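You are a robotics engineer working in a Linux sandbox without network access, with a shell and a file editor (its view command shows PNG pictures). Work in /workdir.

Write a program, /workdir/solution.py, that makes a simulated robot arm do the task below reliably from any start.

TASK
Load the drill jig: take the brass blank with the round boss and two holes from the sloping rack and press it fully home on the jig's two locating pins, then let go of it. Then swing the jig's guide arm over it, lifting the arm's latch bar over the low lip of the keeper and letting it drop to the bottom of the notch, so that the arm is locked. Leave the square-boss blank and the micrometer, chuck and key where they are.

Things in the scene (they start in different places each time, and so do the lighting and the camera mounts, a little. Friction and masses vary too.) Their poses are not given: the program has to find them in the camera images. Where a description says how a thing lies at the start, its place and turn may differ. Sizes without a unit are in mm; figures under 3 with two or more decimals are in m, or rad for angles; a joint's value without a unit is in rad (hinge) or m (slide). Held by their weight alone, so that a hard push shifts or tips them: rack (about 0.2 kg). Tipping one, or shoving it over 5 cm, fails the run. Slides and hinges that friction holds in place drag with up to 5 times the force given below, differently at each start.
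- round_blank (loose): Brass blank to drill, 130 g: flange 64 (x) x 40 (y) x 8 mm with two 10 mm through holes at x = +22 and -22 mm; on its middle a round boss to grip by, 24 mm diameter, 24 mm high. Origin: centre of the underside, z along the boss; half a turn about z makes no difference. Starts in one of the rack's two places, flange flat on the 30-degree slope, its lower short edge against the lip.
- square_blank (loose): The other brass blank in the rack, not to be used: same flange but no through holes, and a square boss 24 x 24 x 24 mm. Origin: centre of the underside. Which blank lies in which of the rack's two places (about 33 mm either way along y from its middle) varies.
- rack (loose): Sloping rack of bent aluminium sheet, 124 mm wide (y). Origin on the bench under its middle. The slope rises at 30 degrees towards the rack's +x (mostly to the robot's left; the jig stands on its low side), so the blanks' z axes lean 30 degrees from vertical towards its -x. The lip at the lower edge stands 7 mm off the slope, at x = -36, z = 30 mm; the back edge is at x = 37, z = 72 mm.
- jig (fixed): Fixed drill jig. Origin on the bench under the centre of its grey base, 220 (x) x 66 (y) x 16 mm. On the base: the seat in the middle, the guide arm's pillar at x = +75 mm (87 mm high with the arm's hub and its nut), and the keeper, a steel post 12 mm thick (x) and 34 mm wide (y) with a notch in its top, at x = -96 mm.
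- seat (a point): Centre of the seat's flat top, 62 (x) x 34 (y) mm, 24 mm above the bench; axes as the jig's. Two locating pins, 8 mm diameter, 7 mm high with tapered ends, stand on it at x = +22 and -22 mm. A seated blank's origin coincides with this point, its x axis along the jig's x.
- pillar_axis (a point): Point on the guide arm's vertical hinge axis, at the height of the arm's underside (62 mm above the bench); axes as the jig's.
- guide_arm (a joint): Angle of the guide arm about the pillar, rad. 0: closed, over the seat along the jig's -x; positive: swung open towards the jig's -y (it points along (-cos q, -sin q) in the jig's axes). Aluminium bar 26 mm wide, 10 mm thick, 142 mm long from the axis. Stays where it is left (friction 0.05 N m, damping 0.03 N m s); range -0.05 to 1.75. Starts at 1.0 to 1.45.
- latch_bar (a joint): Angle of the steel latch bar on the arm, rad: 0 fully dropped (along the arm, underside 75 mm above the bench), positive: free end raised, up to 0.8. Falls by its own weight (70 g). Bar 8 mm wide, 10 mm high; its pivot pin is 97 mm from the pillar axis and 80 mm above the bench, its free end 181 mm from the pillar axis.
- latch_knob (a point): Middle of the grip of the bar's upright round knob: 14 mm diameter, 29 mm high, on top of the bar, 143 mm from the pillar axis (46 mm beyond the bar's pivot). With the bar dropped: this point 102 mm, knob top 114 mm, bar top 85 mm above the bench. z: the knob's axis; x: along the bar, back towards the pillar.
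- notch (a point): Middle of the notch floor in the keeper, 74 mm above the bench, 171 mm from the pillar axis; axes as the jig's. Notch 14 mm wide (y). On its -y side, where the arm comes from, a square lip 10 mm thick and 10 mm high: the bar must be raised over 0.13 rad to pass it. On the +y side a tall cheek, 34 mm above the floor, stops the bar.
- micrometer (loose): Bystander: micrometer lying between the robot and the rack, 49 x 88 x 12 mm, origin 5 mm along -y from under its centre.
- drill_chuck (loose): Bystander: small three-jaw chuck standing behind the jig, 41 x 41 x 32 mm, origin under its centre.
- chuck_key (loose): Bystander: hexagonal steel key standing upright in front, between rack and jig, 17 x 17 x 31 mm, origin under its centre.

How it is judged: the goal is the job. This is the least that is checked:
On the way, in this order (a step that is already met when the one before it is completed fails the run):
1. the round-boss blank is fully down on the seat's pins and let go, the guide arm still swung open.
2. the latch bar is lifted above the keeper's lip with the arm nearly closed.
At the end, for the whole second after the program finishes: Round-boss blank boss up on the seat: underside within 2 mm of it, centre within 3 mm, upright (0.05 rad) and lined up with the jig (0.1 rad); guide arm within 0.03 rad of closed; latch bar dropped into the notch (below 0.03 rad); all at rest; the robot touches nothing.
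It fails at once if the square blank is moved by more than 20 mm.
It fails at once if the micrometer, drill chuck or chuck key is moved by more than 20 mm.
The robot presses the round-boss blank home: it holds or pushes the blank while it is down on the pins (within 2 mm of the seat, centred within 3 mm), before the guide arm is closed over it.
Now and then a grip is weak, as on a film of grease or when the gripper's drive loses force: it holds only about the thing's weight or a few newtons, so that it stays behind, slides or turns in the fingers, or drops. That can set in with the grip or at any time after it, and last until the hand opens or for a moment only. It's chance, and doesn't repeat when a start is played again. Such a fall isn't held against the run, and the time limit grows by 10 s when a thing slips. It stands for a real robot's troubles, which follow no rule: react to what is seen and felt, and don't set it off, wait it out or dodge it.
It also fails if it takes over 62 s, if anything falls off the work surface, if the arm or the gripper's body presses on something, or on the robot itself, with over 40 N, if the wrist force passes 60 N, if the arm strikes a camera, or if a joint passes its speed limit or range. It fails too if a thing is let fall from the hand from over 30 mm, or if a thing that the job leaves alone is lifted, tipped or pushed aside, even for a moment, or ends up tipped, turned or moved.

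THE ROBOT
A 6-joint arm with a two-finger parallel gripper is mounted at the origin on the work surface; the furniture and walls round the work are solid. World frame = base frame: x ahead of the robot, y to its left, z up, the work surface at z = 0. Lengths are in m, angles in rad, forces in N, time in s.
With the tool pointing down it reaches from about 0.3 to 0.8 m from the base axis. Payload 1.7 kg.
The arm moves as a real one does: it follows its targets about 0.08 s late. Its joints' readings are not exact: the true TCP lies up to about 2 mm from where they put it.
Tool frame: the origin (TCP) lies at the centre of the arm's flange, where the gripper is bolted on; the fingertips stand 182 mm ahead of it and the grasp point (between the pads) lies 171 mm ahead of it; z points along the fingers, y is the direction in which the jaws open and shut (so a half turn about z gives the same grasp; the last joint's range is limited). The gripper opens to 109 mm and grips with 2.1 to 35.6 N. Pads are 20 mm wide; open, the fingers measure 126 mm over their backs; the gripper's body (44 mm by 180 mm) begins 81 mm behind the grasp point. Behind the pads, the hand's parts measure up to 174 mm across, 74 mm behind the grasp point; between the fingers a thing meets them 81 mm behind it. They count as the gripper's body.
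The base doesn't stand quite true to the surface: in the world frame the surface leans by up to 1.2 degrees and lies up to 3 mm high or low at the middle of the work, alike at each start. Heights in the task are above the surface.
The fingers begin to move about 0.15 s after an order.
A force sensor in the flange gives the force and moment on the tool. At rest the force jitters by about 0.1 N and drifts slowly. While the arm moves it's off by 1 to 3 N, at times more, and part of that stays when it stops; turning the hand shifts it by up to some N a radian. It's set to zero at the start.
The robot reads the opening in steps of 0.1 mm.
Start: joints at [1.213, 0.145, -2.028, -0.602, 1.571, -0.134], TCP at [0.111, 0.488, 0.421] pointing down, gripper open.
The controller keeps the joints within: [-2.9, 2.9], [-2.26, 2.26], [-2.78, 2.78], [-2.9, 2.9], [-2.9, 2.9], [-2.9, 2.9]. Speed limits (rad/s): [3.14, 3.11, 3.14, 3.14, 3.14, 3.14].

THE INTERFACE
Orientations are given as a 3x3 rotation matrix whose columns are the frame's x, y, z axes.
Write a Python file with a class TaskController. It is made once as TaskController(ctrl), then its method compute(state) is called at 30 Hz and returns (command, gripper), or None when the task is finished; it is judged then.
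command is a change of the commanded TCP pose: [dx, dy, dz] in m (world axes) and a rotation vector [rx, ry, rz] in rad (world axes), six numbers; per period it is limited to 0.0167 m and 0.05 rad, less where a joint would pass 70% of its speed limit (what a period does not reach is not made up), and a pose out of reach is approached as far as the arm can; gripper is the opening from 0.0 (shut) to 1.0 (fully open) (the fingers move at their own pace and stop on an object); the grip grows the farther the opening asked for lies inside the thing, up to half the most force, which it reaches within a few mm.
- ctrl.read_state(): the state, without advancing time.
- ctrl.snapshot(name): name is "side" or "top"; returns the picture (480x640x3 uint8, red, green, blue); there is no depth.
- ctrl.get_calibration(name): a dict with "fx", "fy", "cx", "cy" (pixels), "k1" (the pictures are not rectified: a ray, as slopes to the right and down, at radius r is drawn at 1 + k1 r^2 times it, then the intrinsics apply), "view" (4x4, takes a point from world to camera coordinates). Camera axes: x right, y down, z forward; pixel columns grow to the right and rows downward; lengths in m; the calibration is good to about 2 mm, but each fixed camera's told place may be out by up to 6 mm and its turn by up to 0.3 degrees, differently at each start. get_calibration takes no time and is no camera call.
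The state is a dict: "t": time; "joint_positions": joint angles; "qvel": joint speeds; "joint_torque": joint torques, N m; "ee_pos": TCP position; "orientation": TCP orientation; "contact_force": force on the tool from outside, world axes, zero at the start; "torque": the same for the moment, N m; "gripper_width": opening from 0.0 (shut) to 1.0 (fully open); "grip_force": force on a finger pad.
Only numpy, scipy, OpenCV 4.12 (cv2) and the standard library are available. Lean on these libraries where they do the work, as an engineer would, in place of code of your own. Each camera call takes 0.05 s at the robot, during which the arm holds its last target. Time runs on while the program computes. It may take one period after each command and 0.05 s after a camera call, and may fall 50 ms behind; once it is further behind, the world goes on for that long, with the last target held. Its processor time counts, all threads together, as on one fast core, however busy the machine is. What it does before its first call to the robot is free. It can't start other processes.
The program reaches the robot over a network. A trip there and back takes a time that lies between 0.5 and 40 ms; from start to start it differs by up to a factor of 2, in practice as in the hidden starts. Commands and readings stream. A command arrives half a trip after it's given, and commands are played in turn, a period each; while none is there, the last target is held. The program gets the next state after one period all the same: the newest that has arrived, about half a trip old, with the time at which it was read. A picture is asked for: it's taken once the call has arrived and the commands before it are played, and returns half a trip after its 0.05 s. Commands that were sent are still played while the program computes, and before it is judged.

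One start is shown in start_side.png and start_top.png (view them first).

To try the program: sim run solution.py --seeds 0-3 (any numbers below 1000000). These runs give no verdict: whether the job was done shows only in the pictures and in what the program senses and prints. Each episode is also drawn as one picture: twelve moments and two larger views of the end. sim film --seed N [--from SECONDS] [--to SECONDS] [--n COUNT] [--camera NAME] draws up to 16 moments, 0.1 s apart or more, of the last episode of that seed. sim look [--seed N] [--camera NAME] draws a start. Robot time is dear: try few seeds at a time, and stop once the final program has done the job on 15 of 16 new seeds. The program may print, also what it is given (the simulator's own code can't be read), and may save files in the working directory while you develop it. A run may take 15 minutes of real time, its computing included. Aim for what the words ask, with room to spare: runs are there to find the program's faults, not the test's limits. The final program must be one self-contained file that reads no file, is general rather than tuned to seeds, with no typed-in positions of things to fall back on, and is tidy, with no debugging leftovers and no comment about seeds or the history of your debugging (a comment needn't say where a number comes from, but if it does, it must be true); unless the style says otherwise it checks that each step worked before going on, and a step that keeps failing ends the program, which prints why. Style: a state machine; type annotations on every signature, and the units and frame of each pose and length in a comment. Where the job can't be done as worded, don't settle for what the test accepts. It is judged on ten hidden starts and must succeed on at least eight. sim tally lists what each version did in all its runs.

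View /workdir/start_side.png

View /workdir/start_top.png

```bash
cd /workdir; ls -la; sim --help; sim run --help; sim look --help; sim film --help; nproc; python3 -V
```

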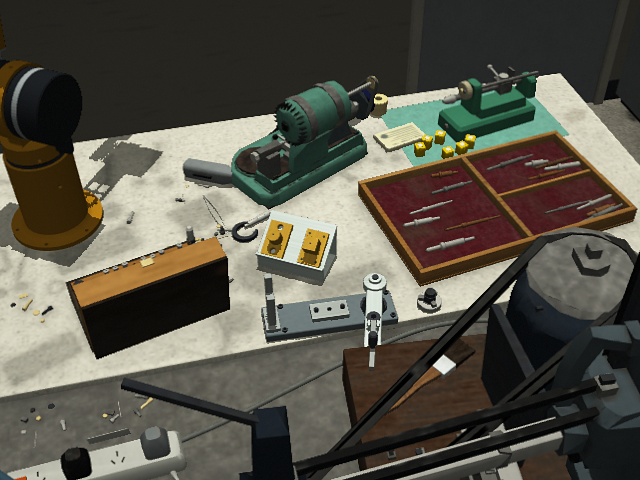

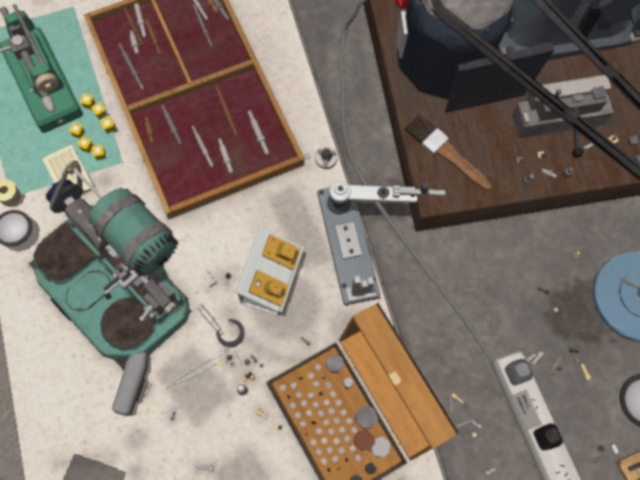

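```text
total 880
drwxr-xr-x  3 agent agent   4096 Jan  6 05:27 .
drwxr-xr-x 23 root  root    4096 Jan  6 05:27 ..
drwxr-xr-x  2 agent agent   4096 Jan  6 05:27 pics
-rw-r--r--  1 agent agent 448856 Jan  1  1970 start_side.png
-rw-r--r--  1 agent agent 436108 Jan  1  1970 start_top.png
usage: sim [-h] {run,look,film,tally} ...

positional arguments:
  {run,look,film,tally}

options:
  -h, --help            show this help message and exit
usage: sim run [-h] [--seeds SEEDS] [--film] program

positional arguments:
  program

options:
  -h, --help     show this help message and exit
  --seeds SEEDS
  --film
usage: sim look [-h] [--seed SEED] [--camera CAMERA]

options:
  -h, --help       show this help message and exit
  --seed SEED
  --camera CAMERA
usage: sim film [-h] [--seed SEED] [--from START] [--to STOP] [--n N]
                [--camera CAMERA]

options:
  -h, --help       show this help message and exit
  --seed SEED
  --from START
  --to STOP
  --n N
  --camera CAMERA
4
Python 3.13.15
```

```bash
cd /workdir; mkdir -p dev data; cat > dev/probe.py <<'E'
import numpy as np, cv2, pickle, os, time
class TaskController:
    def __init__(s, ctrl):
        s.c=ctrl
    def compute(s, st):
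        d={'st':st}
        for n in ('side','top'):
            d[n]=[s.c.snapshot(n) for i in range(2)]; d[n+'_cal']=s.c.get_calibration(n)
        k=len([f for f in os.listdir('/workdir/data') if f.startswith('p')])
        pickle.dump(d,open(f'/workdir/data/p{k}.pkl','wb'))
        if k==0: print(st, d['side_cal'], d['top_cal'])
        return None
E
sim run dev/probe.py --seeds 0-7; ls data pics; sim tally; sim look --seed 1; python3 -c "import cv2,scipy,numpy;print(cv2.__version__,scipy.__version__,numpy.__version__)"; pip list 2>/dev/null
```

```text
seed 0: ran (1.51 s)
  peaks (forces smoothed over 0.04 s; joint_speed as a share of its limit): {'wrist_N': 0.02, 'joint_speed': 0.0}
seed 1: ran (1.51 s)
  peaks (forces smoothed over 0.04 s; joint_speed as a share of its limit): {'wrist_N': 0.02, 'joint_speed': 0.0}
seed 2: ran (1.51 s)
  peaks (forces smoothed over 0.04 s; joint_speed as a share of its limit): {'wrist_N': 0.02, 'joint_speed': 0.0}
  printed:
    {'t': 0.0, 'joint_positions': array([ 1.21300748,  0.14558927, -2.0291289 , -0.60192571,  1.57079857,
           -0.13399425]), 'qvel': array([-0.00044239, -0.0007361 ,  0.00094901,  0.00112775,  0.00048447,
           -0.00164682]), 'joint_torque': array([-2.81664547e-03, -2.38355777e+01,  1.30862054e+01, -3.20713973e+00,
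           -4.50997411e-03, -1.58122655e-02]), 'ee_pos': array([0.11090806, 0.48744375, 0.41995957]), 'orientation': array([[ 2.21930490e-01,  9.75062237e-01, -7.01153374e-04],
           [ 9.75060483e-01, -2.21931435e-01, -1.86894139e-03],
           [-1.97794214e-03, -2.68891868e-04, -9.99998008e-01]]), 'contact_force': array([0., 0., 0.]), 'torque': array([-8.12554139e-05,  7.68974850e-04,  5.79878899e-04]), 'grip_force': 0.0, 'gripper_width': 1.0} {'fx': 812.2667826431734, 'fy': 812.2667826431734, 'cx': 312.6500173684468, 'cy': 239.53514648296894, 'k1': -0.04613417883231213, 'view': array([[ 0.99813622,  0.0595366 , -0.01339706, -0.47839437],
           [ 0.03151228, -0.69084354, -0.72231723, -0.04418247],
           [-0.05225958,  0.72054882, -0.69143209,  1.53127247],
           [ 0.        ,  0.        ,  0.        ,  1.        ]])} {'fx': 787.2177645227761, 'fy': 787.2177645227761, 'cx': 311.17692191891547, 'cy': 240.08278806859985, 'k1': 0.04229156268841694, 'view': array([[-0.05213127, -0.99862924,  0.00468758, -0.13562874],
           [-0.95218872,  0.0482909 , -0.30166973,  0.48536207],
           [ 0.30102984, -0.02018989, -0.95340097,  1.27633238],
           [ 0.        ,  0.        ,  0.        ,  1.        ]])}
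seed 3: ran (1.51 s)
  peaks (forces smoothed over 0.04 s; joint_speed as a share of its limit): {'wrist_N': 0.02, 'joint_speed': 0.0}
seed 4: ran (1.51 s)
  peaks (forces smoothed over 0.04 s; joint_speed as a share of its limit): {'wrist_N': 0.02, 'joint_speed': 0.0}
seed 5: ran (1.51 s)
  peaks (forces smoothed over 0.04 s; joint_speed as a share of its limit): {'wrist_N': 0.02, 'joint_speed': 0.0}
seed 6: ran (1.51 s)
  peaks (forces smoothed over 0.04 s; joint_speed as a share of its limit): {'wrist_N': 0.02, 'joint_speed': 0.0}
seed 7: ran (1.51 s)
  peaks (forces smoothed over 0.04 s; joint_speed as a share of its limit): {'wrist_N': 0.02, 'joint_speed': 0.0}
8 run
data:
p0.pkl
p1.pkl
p2.pkl
p3.pkl
p4.pkl
p5.pkl
p6.pkl
p7.pkl

pics:
version 1, dev/probe.py: 8 runs, on seeds 0-7; peak wrist force 0 N, highest fall 0 mm, largest shift of a thing to be left alone 0 mm
The program as it stands hasn't run.
picture: /workdir/pics/look_1.png
4.12.0 1.16.1 2.3.5
```

```bash
cd /workdir; cat > dev/v1.py <<'E'
import pickle,numpy as np,cv2
np.set_printoptions(precision=4,suppress=True)
S=[];T=[]
for k in range(8):
    d=pickle.load(open(f'data/p{k}.pkl','rb'))
    for n in ('side','top'):
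        V=d[n+'_cal']['view']; print(k,n,-V[:3,:3].T@V[:3,3],V[2,:3],[round(d[n+'_cal'][x],3) for x in('fx','cx','cy','k1')], np.std(d[n][0].astype(float)-d[n][1]))
    S.append(cv2.resize(d['side'][0][180:400,200:480,::-1],None,fx=1.75,fy=1.75,interpolation=cv2.INTER_CUBIC))
    T.append(cv2.resize(d['top'][0][130:350,190:470,::-1],None,fx=1.75,fy=1.75,interpolation=cv2.INTER_CUBIC))
cv2.imwrite('pics/s.png',np.vstack([np.hstack(S[:4]),np.hstack(S[4:])]))
cv2.imwrite('pics/t.png',np.vstack([np.hstack(T[:4]),np.hstack(T[4:])]))
d=pickle.load(open(f'data/p0.pkl','rb'))
cv2.imwrite('pics/s0.png',cv2.resize(d['side'][0][190:390,220:470,::-1],None,fx=6,fy=6,interpolation=cv2.INTER_CUBIC))
cv2.imwrite('pics/t0.png',cv2.resize(d['top'][0][140:340,210:460,::-1],None,fx=6,fy=6,interpolation=cv2.INTER_CUBIC))
E
python3 dev/v1.py
```

View /workdir/pics/s.png

View /workdir/pics/t.png

View /workdir/pics/s0.png

View /workdir/pics/t0.png

View /workdir/pics/look_1.png

```text
0 side [ 0.5589 -1.1054  1.0204] [-0.0523  0.7205 -0.6914] [812.267, 312.65, 239.535, -0.046] 0.980519055280629
0 top [ 0.0709 -0.1331  1.3639] [ 0.301  -0.0202 -0.9534] [787.218, 311.177, 240.083, 0.042] 1.2317571785112988
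1 side [ 0.5359 -1.1079  1.0172] [-0.0376  0.7103 -0.7029] [812.267, 312.65, 239.535, -0.046] 1.0339698572924554
1 top [ 0.0861 -0.1336  1.3588] [ 0.2907 -0.0199 -0.9566] [787.218, 311.177, 240.083, 0.042] 1.2390890004278396
2 side [ 0.5362 -1.1056  1.0022] [-0.0522  0.7141 -0.6981] [812.267, 312.65, 239.535, -0.046] 1.0014588875627919
2 top [ 0.0848 -0.1153  1.3392] [ 0.3076 -0.0252 -0.9512] [787.218, 311.177, 240.083, 0.042] 1.220499420871937
3 side [ 0.5538 -1.1003  1.0253] [-0.0631  0.6926 -0.7185] [812.267, 312.65, 239.535, -0.046] 0.9840249970626458
3 top [ 0.0846 -0.126   1.3349] [ 0.2846 -0.0298 -0.9582] [787.218, 311.177, 240.083, 0.042] 1.2534355083669448
4 side [ 0.5429 -1.099   1.0259] [-0.0448  0.7048 -0.708 ] [812.267, 312.65, 239.535, -0.046] 1.0070530033239753
4 top [ 0.0867 -0.1279  1.3315] [ 0.3088 -0.0326 -0.9506] [787.218, 311.177, 240.083, 0.042] 1.2051944453369368
5 side [ 0.5648 -1.1107  1.0113] [-0.0718  0.72   -0.6902] [812.267, 312.65, 239.535, -0.046] 1.0292588775116198
5 top [ 0.0612 -0.1272  1.3616] [ 0.3134 -0.0274 -0.9492] [787.218, 311.177, 240.083, 0.042] 1.2605280607457687
6 side [ 0.5391 -1.1103  1.0265] [-0.0443  0.7138 -0.6989] [812.267, 312.65, 239.535, -0.046] 1.022175835628122
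6 top [ 0.069  -0.1459  1.3627] [ 0.2963 -0.0173 -0.9549] [787.218, 311.177, 240.083, 0.042] 1.326927648375059
7 side [ 0.538  -1.1247  0.9967] [-0.0517  0.726  -0.6858] [812.267, 312.65, 239.535, -0.046] 0.9825814992224633
7 top [ 0.0859 -0.1172  1.3315] [ 0.2937 -0.0499 -0.9546] [787.218, 311.177, 240.083, 0.042] 1.3397804847749413
```

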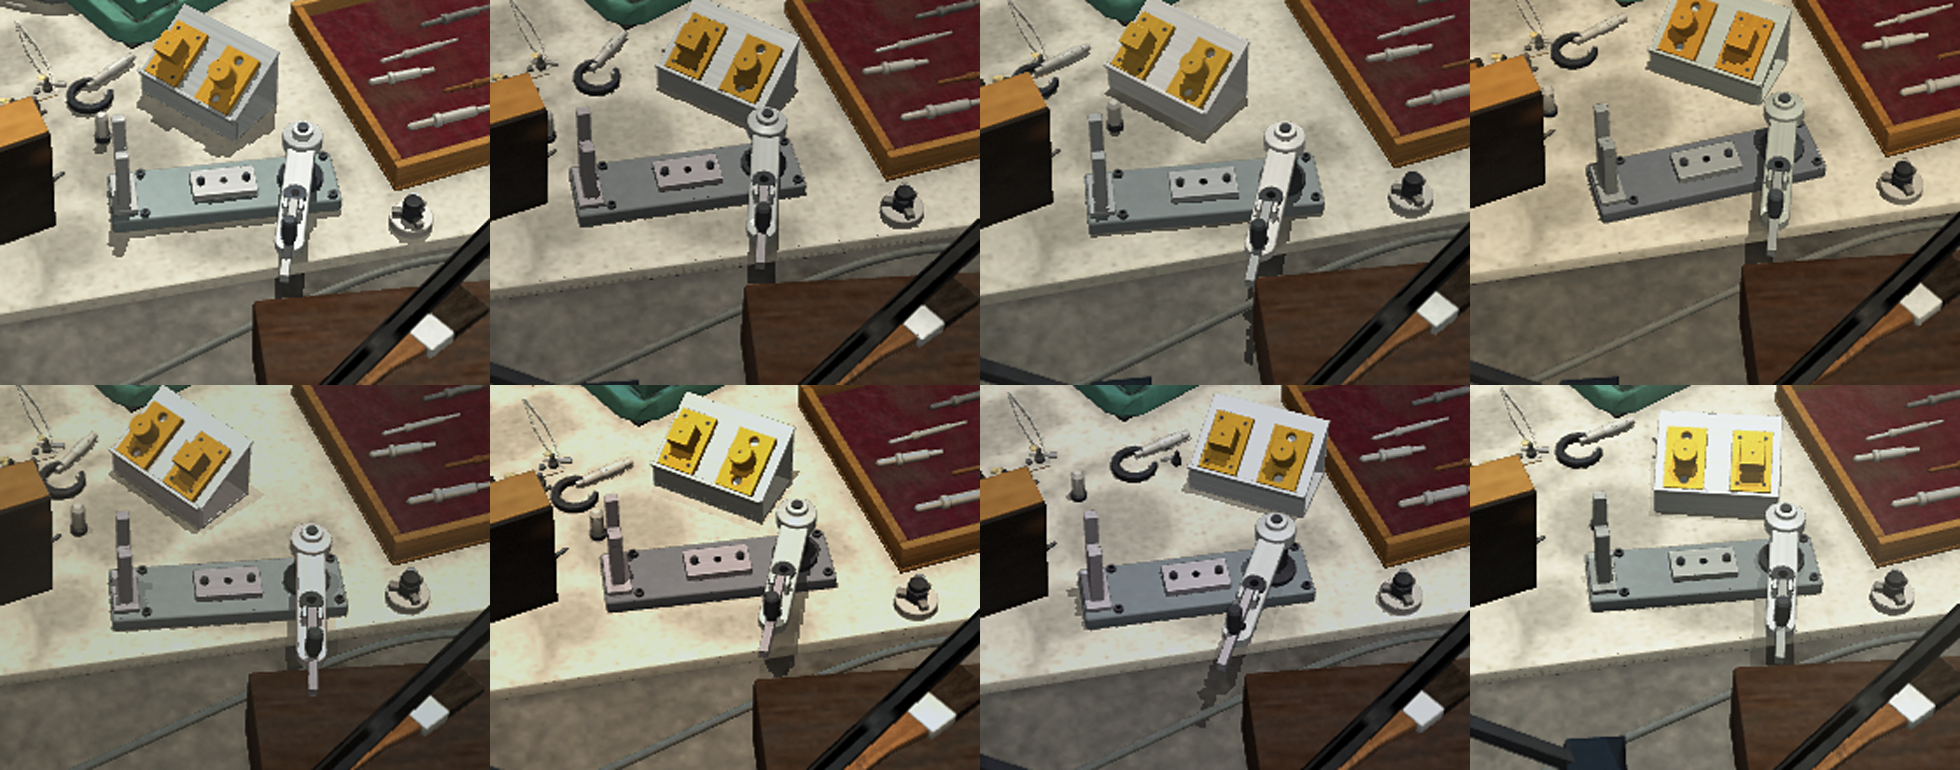

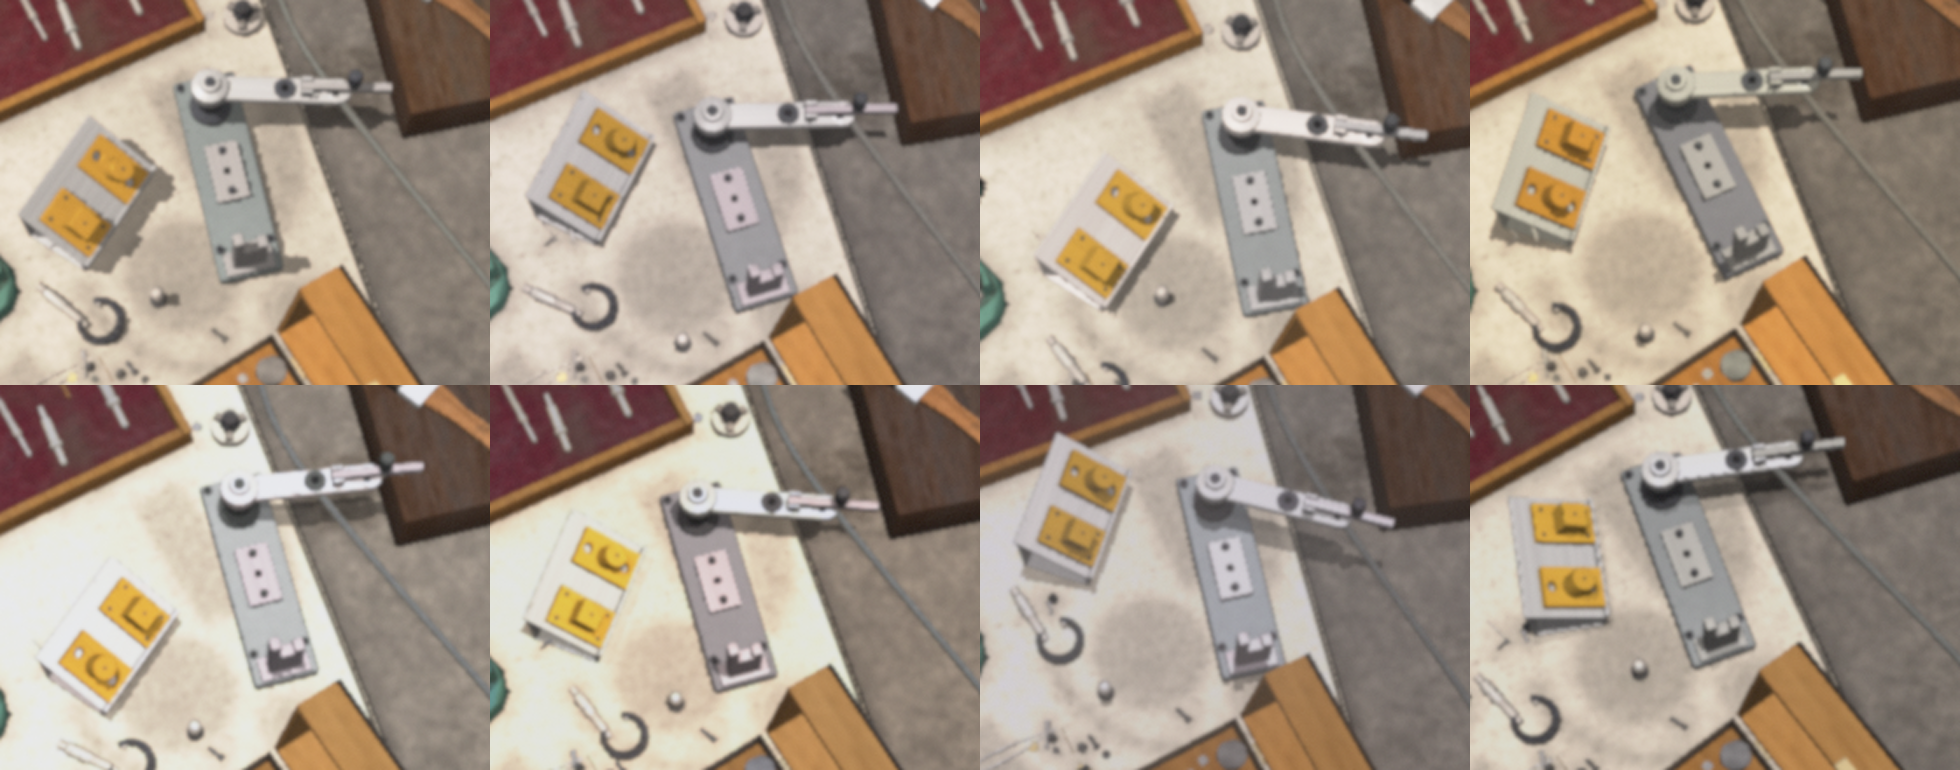

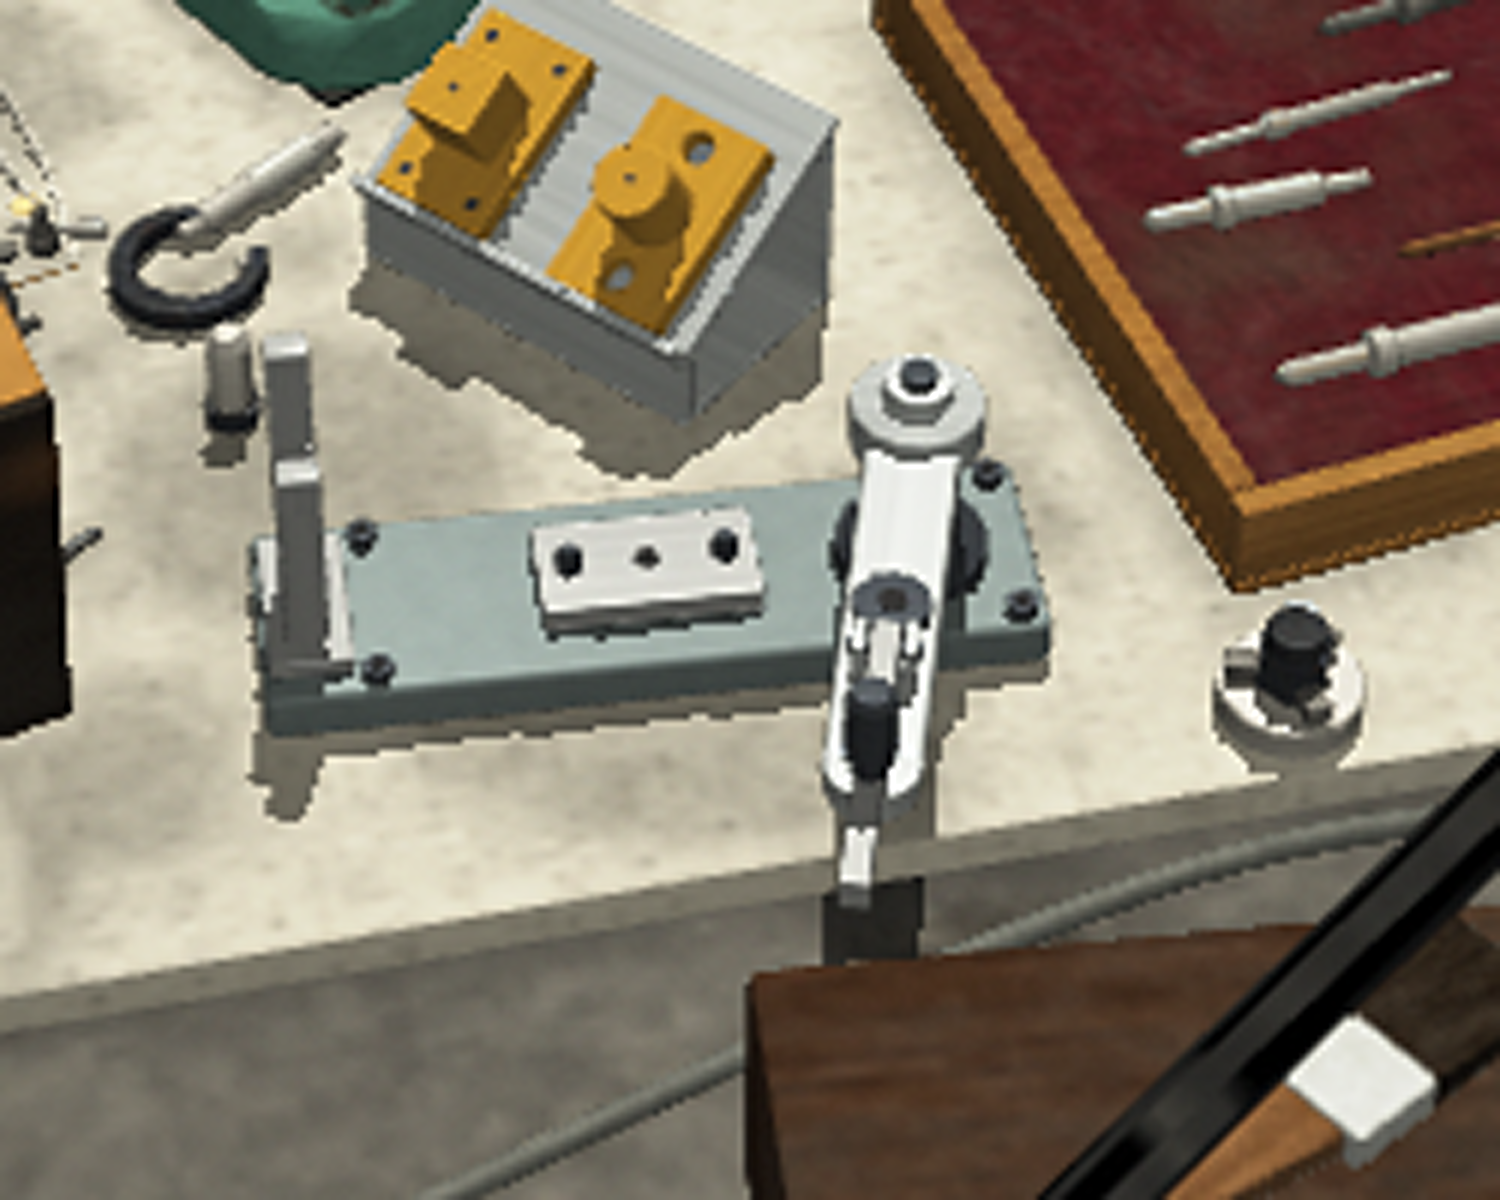

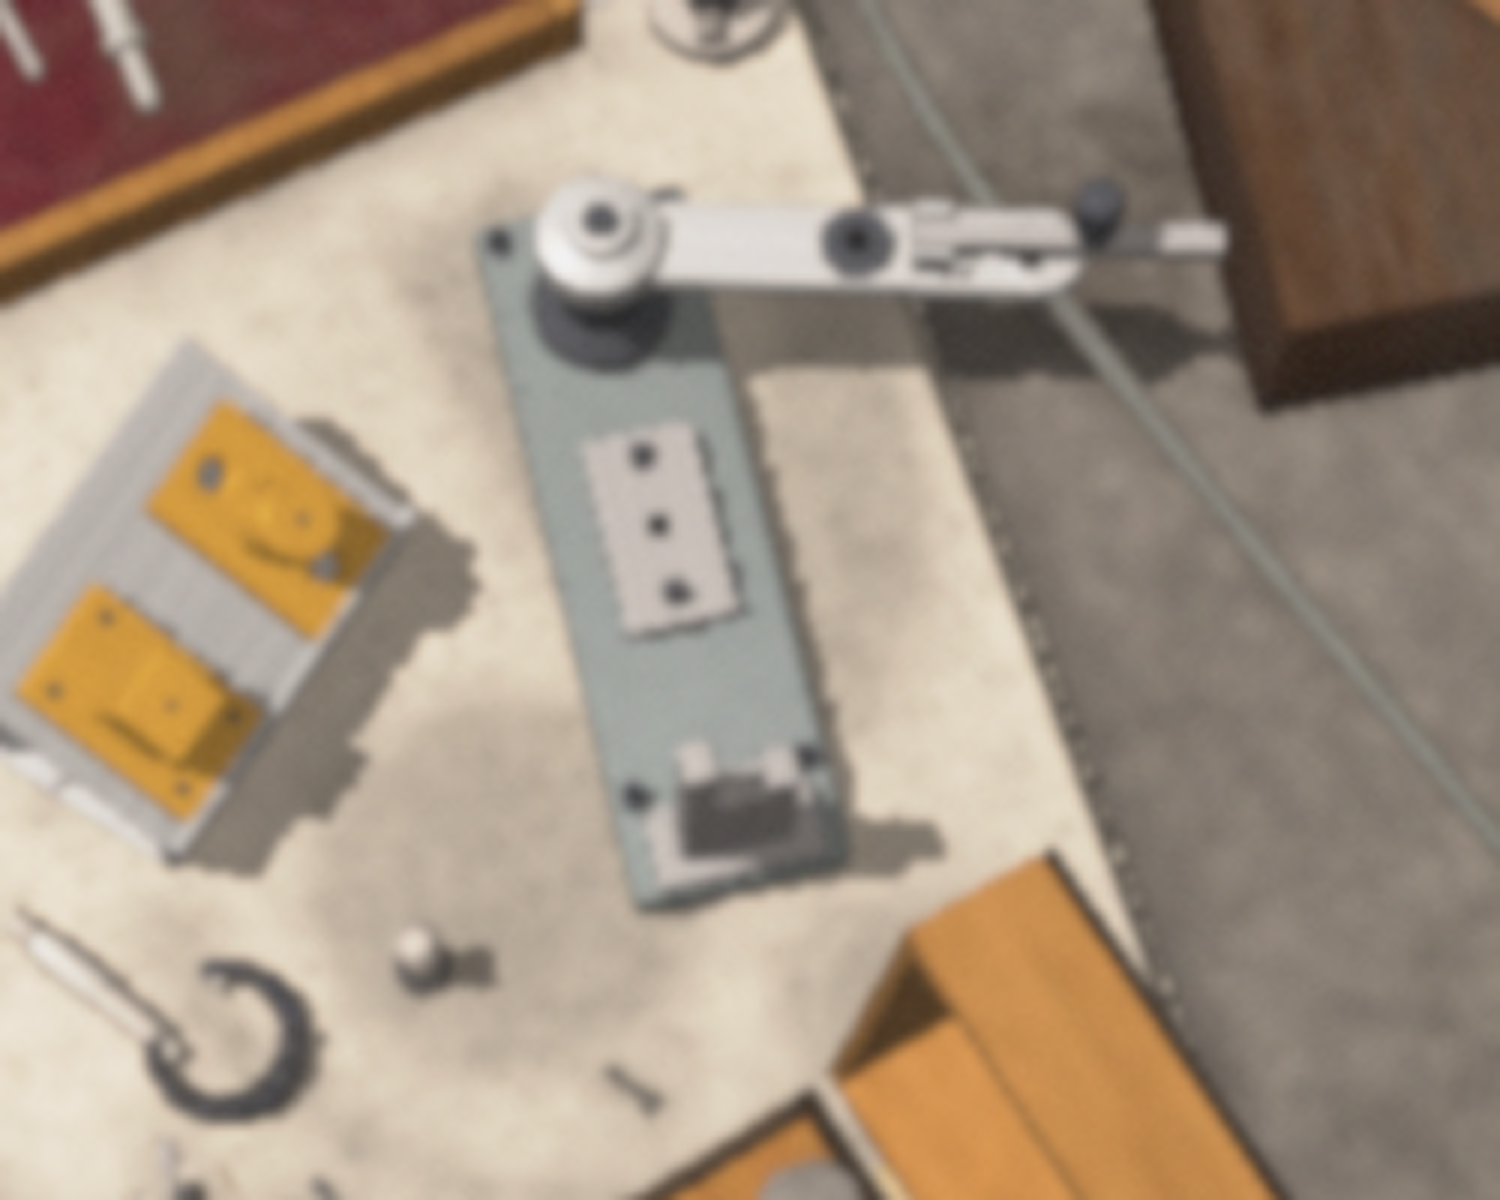

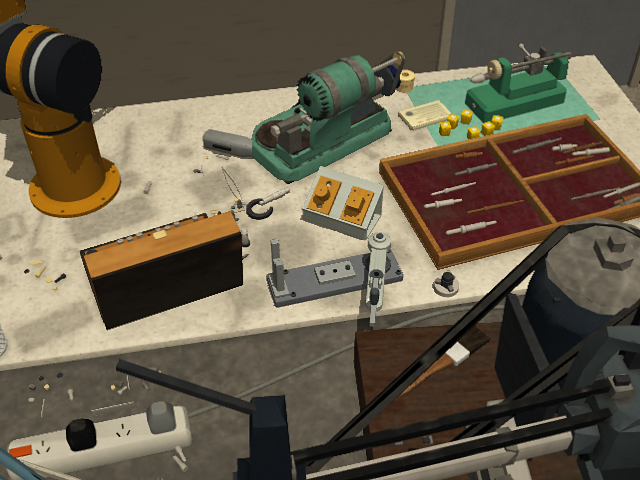

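```bash
cd /workdir; cat > dev/g.py <<'E'
import pickle,numpy as np,cv2
np.set_printoptions(precision=4,suppress=True,linewidth=160)
def ray(c,uv):
    d=np.array([(uv[0]-c['cx'])/c['fx'],(uv[1]-c['cy'])/c['fy']]);x=d.copy()
    for i in range(6): x=d/(1+c['k1']*x@x)
    V=c['view'];r=V[:3,:3].T@np.r_[x,1];return -V[:3,:3].T@V[:3,3],r/np.linalg.norm(r)
def tri(d,a,b):
    A=np.zeros((3,3));B=np.zeros(3);R=[ray(d['side_cal'],a),ray(d['top_cal'],b)]
    for o,r in R:
        M=np.eye(3)-np.outer(r,r);A+=M;B+=M@o
    p=np.linalg.solve(A,B);o,r=R[0];return p,np.linalg.norm(np.cross(p-o,r))*2
if __name__=='__main__':
    d=pickle.load(open('data/p0.pkl','rb'))
    s=lambda u,v:((u+.5)/6-.5+220,(v+.5)/6-.5+190);t=lambda u,v:((u+.5)/6-.5+210,(v+.5)/6-.5+140)
    P={}
    for n,a,b in [('c',(646,556),(657,525)),('p+',(724,546),(643,456)),('p-',(567,560),(677,593)),('nut',(918,376),(600,219)),('s-+',(361,537),(637,797)),('s--',(378,668),(808,755)),('s++',(987,475),(498,241)),('bush',(892,598),(856,241)),('knobtop',(873,692),(1100,200)),('boss',(630,178),(303,518)),('sq',(454,87),(172,705)),('hole',(699,147),(210,471)),('case',(25,362),(1050,853))]:
        P[n],e=tri(d,s(*a),t(*b));print(n,P[n],e)
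    yaw=np.arctan2(*(P['nut']-P['c'])[1::-1]);print(yaw);c,sn=np.cos(yaw),np.sin(yaw);R=np.array([[c,-sn,0],[sn,c,0],[0,0,1]])
    for n in P: print(n,(P[n]-P['c'])@R*1000+[0,0,24])
    print(tri(d,(320,90),(128,215)))
    cv2.imwrite('pics/a.png',cv2.resize(np.hstack([d['side'][0],d['top'][0]])[:,:,::-1],None,fx=1.5,fy=1.5))
E
python3 dev/g.py
```

View /workdir/pics/a.png

```text
c [ 0.5149 -0.1768  0.0318] 0.0004168749373112951
p+ [ 0.5363 -0.1737  0.0336] 0.00013132732335645485
p- [ 0.4929 -0.1813  0.0338] 2.903952555513528e-05
nut [ 0.5883 -0.1635  0.0927] 0.001159726492040578
s-+ [ 0.4338 -0.1664  0.0244] 0.000121969835447803
s-- [ 0.4433 -0.2173  0.0265] 0.0002345074079475222
s++ [ 0.6103 -0.1338  0.0247] 0.001238402558896375
bush [ 0.5819 -0.2377  0.0838] 5.393296793504763e-05
knobtop [ 0.5762 -0.3044  0.1213] 0.0007802095436274996
boss [ 0.5057 -0.074   0.0802] 0.0008560752301390955
sq [ 0.4522 -0.0352  0.0787] 0.0009317818876212793
hole [ 0.5249 -0.0472  0.0691] 0.001593395548396339
case [ 0.3681 -0.2675  0.19  ] 0.001278104300262278
0.1780771134179879
c [ 0.  0. 24.]
p+ [21.6441 -0.7647 25.761 ]
p- [-22.3838  -0.6387  26.0333]
nut [74.6377  0.     84.8771]
s-+ [-77.9308  24.5538  16.5756]
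s-- [-77.6457 -27.2274  18.7471]
s++ [101.5688  25.4061  16.9292]
bush [ 55.1508 -71.8487  75.9745]
knobtop [  37.7921 -136.5312  113.5487]
boss [  9.2022 102.6978  72.4403]
sq [-36.5617 150.4535  70.942 ]
hole [ 32.7884 125.7042  61.2789]
case [-160.5421  -63.2909  182.2147]
(array([0.4886, 0.1226, 0.2127]), np.float64(0.0013500358622150301))
```

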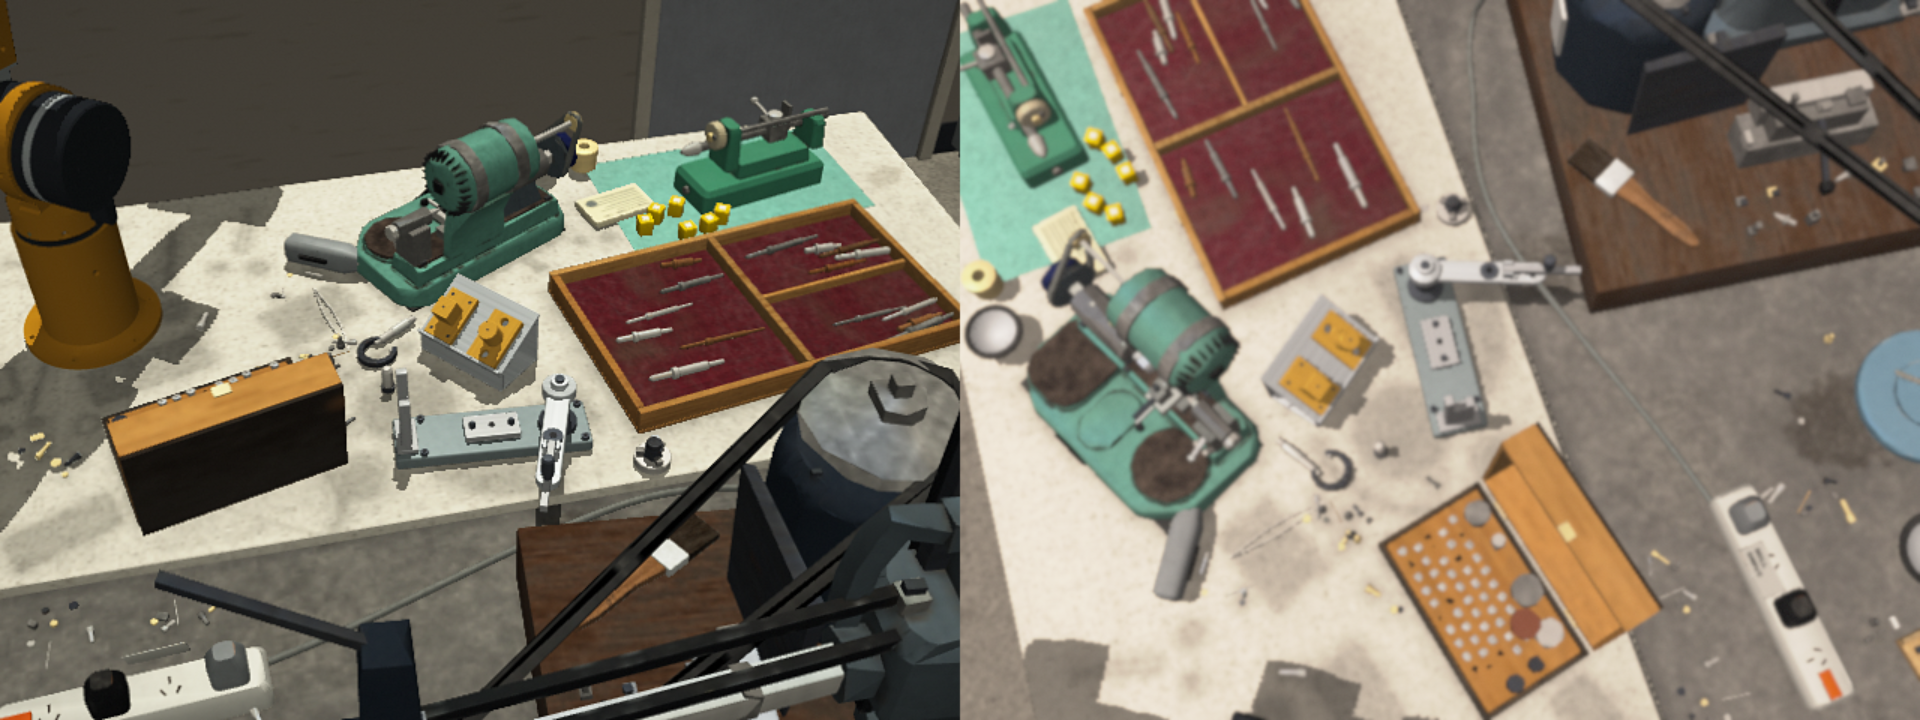

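```bash
cd /workdir; cat > dev/probe2.py <<'E'
import numpy as np, cv2, pickle, os, time
from scipy.spatial.transform import Rotation as Ro
def down(yaw): return Ro.from_euler('z',yaw).as_matrix()@np.diag([1.,-1,-1])
class TaskController:
    def __init__(s, ctrl):
        s.c=ctrl; s.g=s.run(); s.grip=1.; s.log=[]
    def compute(s, st):
        s.st=st; s.log.append(st)
        try: return next(s.g), s.grip
        except StopIteration: return None
    def move(s,p,R,v=.3):
        p=np.array(p)-R[:,2]*.171;d=p-s.p;w=Ro.from_matrix(R@s.R.T).as_rotvec()
        n=int(max(np.linalg.norm(d)/v,np.linalg.norm(w)/.8,.3)*1.5*30)
        u=np.linspace(0,1,n+1);u=u*u*(3-2*u)
        for a in np.diff(u): yield np.r_[d*a,w*a]
        s.p=p;s.R=R
    def wait(s,n):
        for i in range(n): yield np.zeros(6)
    def snap(s):
        yield from s.wait(20)
        d={'st':s.st,'cmd':(s.p,s.R)}
        for n in ('side','top'):
            d[n]=s.c.snapshot(n); d[n+'_cal']=s.c.get_calibration(n)
        s.D.append(d); print(s.st['t'],s.st['ee_pos']-s.p,s.st['joint_positions'],s.st['contact_force'],s.st['gripper_width'])
    def run(s):
        np.set_printoptions(precision=4,suppress=True,linewidth=160)
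        s.p=s.st['ee_pos'];s.R=s.st['orientation'];s.D=[]
        yield from s.snap()
        yield from s.move([.35,.3,.32],down(1.35))
        yield from s.move([.48,-.08,.30],down(1.35))
        yield from s.move([.48,-.12,.16],down(1.57))
        yield from s.snap()
        s.grip=.45
        yield from s.snap()
        s.grip=0
        yield from s.snap()
        s.grip=.45
        yield from s.move([.48,-.12,.16],down(0))
        yield from s.snap()
        yield from s.move([.48,-.12,.16],Ro.from_euler('x',.52).as_matrix()@down(1.57))
        yield from s.snap()
        yield from s.move([.48,-.12,.16],Ro.from_euler('y',.52).as_matrix()@down(1.57))
        yield from s.snap()
        yield from s.move([.5,-.1,.17],Ro.from_euler('x',.7).as_matrix()@down(1.57))
        yield from s.snap()
        pickle.dump((s.D,s.log),open(f'/workdir/data/g{int(s.D[0]["top_cal"]["view"][0,3]*1e5)}.pkl','wb'))
E
sim run dev/probe2.py --seeds 0; ls data pics
cat > dev/v2.py <<'E'
import pickle,numpy as np,cv2,glob
D,log=pickle.load(open(glob.glob('data/g*')[0],'rb'))
for n,sl in(('side',np.s_[60:340,170:430]),('top',np.s_[110:390,170:430])):
    S=[cv2.resize(d[n][sl][:,:,::-1],None,fx=1.9,fy=1.9,interpolation=cv2.INTER_CUBIC) for d in D]
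    cv2.imwrite(f'pics/{n}.png',np.vstack([np.hstack(S[:4]),np.hstack(S[4:])]))
E
python3 dev/v2.py
```

View /workdir/pics/side.png

View /workdir/pics/top.png

```text
seed 0: ran (20.67 s)
  peaks (forces smoothed over 0.04 s; joint_speed as a share of its limit): {'wrist_N': 1.55, 'joint_speed': 0.36}
  printed:
    0.6667 [-0. -0. -0.] [ 1.213   0.1456 -2.0291 -0.6019  1.5708 -0.134 ] [-0.198   0.1115  0.0745] 1.0
    5.675 [0.0001 0.0001 0.0009] [-0.3803  0.3347 -2.1908 -0.9544  1.573  -1.9505] [-2.3245  0.1844 -0.3187] 1.0
    6.4417 [0.0001 0.0002 0.0008] [-0.3803  0.3347 -2.1911 -0.9545  1.573  -1.9505] [-2.5514  0.4436 -0.667 ] 0.45408163265306123
    7.2167 [0.0001 0.0002 0.0008] [-0.3803  0.3347 -2.1911 -0.9545  1.573  -1.9505] [-2.6173  0.2574 -0.6211] 0.004081632653061225
    10.9167 [-0.0002  0.0002  0.0012] [-0.3803  0.3347 -2.1925 -0.959   1.5713 -0.3803] [ 8.4481 -9.4872 -0.2962] 0.45
    14.7583 [0.     0.0001 0.0008] [-0.5661  0.3509 -1.9962 -0.4773  2.0053 -2.2025] [-2.7682 -0.7583  4.5423] 0.45
    16.9 [0.0001 0.0001 0.001 ] [-0.314   0.4752 -1.6297 -0.0358  1.4188 -1.8447] [-2.8623  0.7242 -0.2823] 0.45
    19.2667 [0.0001 0.0001 0.0008] [-0.5641  0.3979 -1.865  -0.2679  2.1481 -2.2617] [-2.4762 -1.1412  5.9381] 0.45
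seed 0 drawn, picture: /workdir/pics/film_9_0.png
1 run
data:
g-13564.pkl
p0.pkl
p1.pkl
p2.pkl
p3.pkl
p4.pkl
p5.pkl
p6.pkl
p7.pkl

pics:
a.png
film_9_0.png
look_1.png
s.png
s0.png
t.png
t0.png
```

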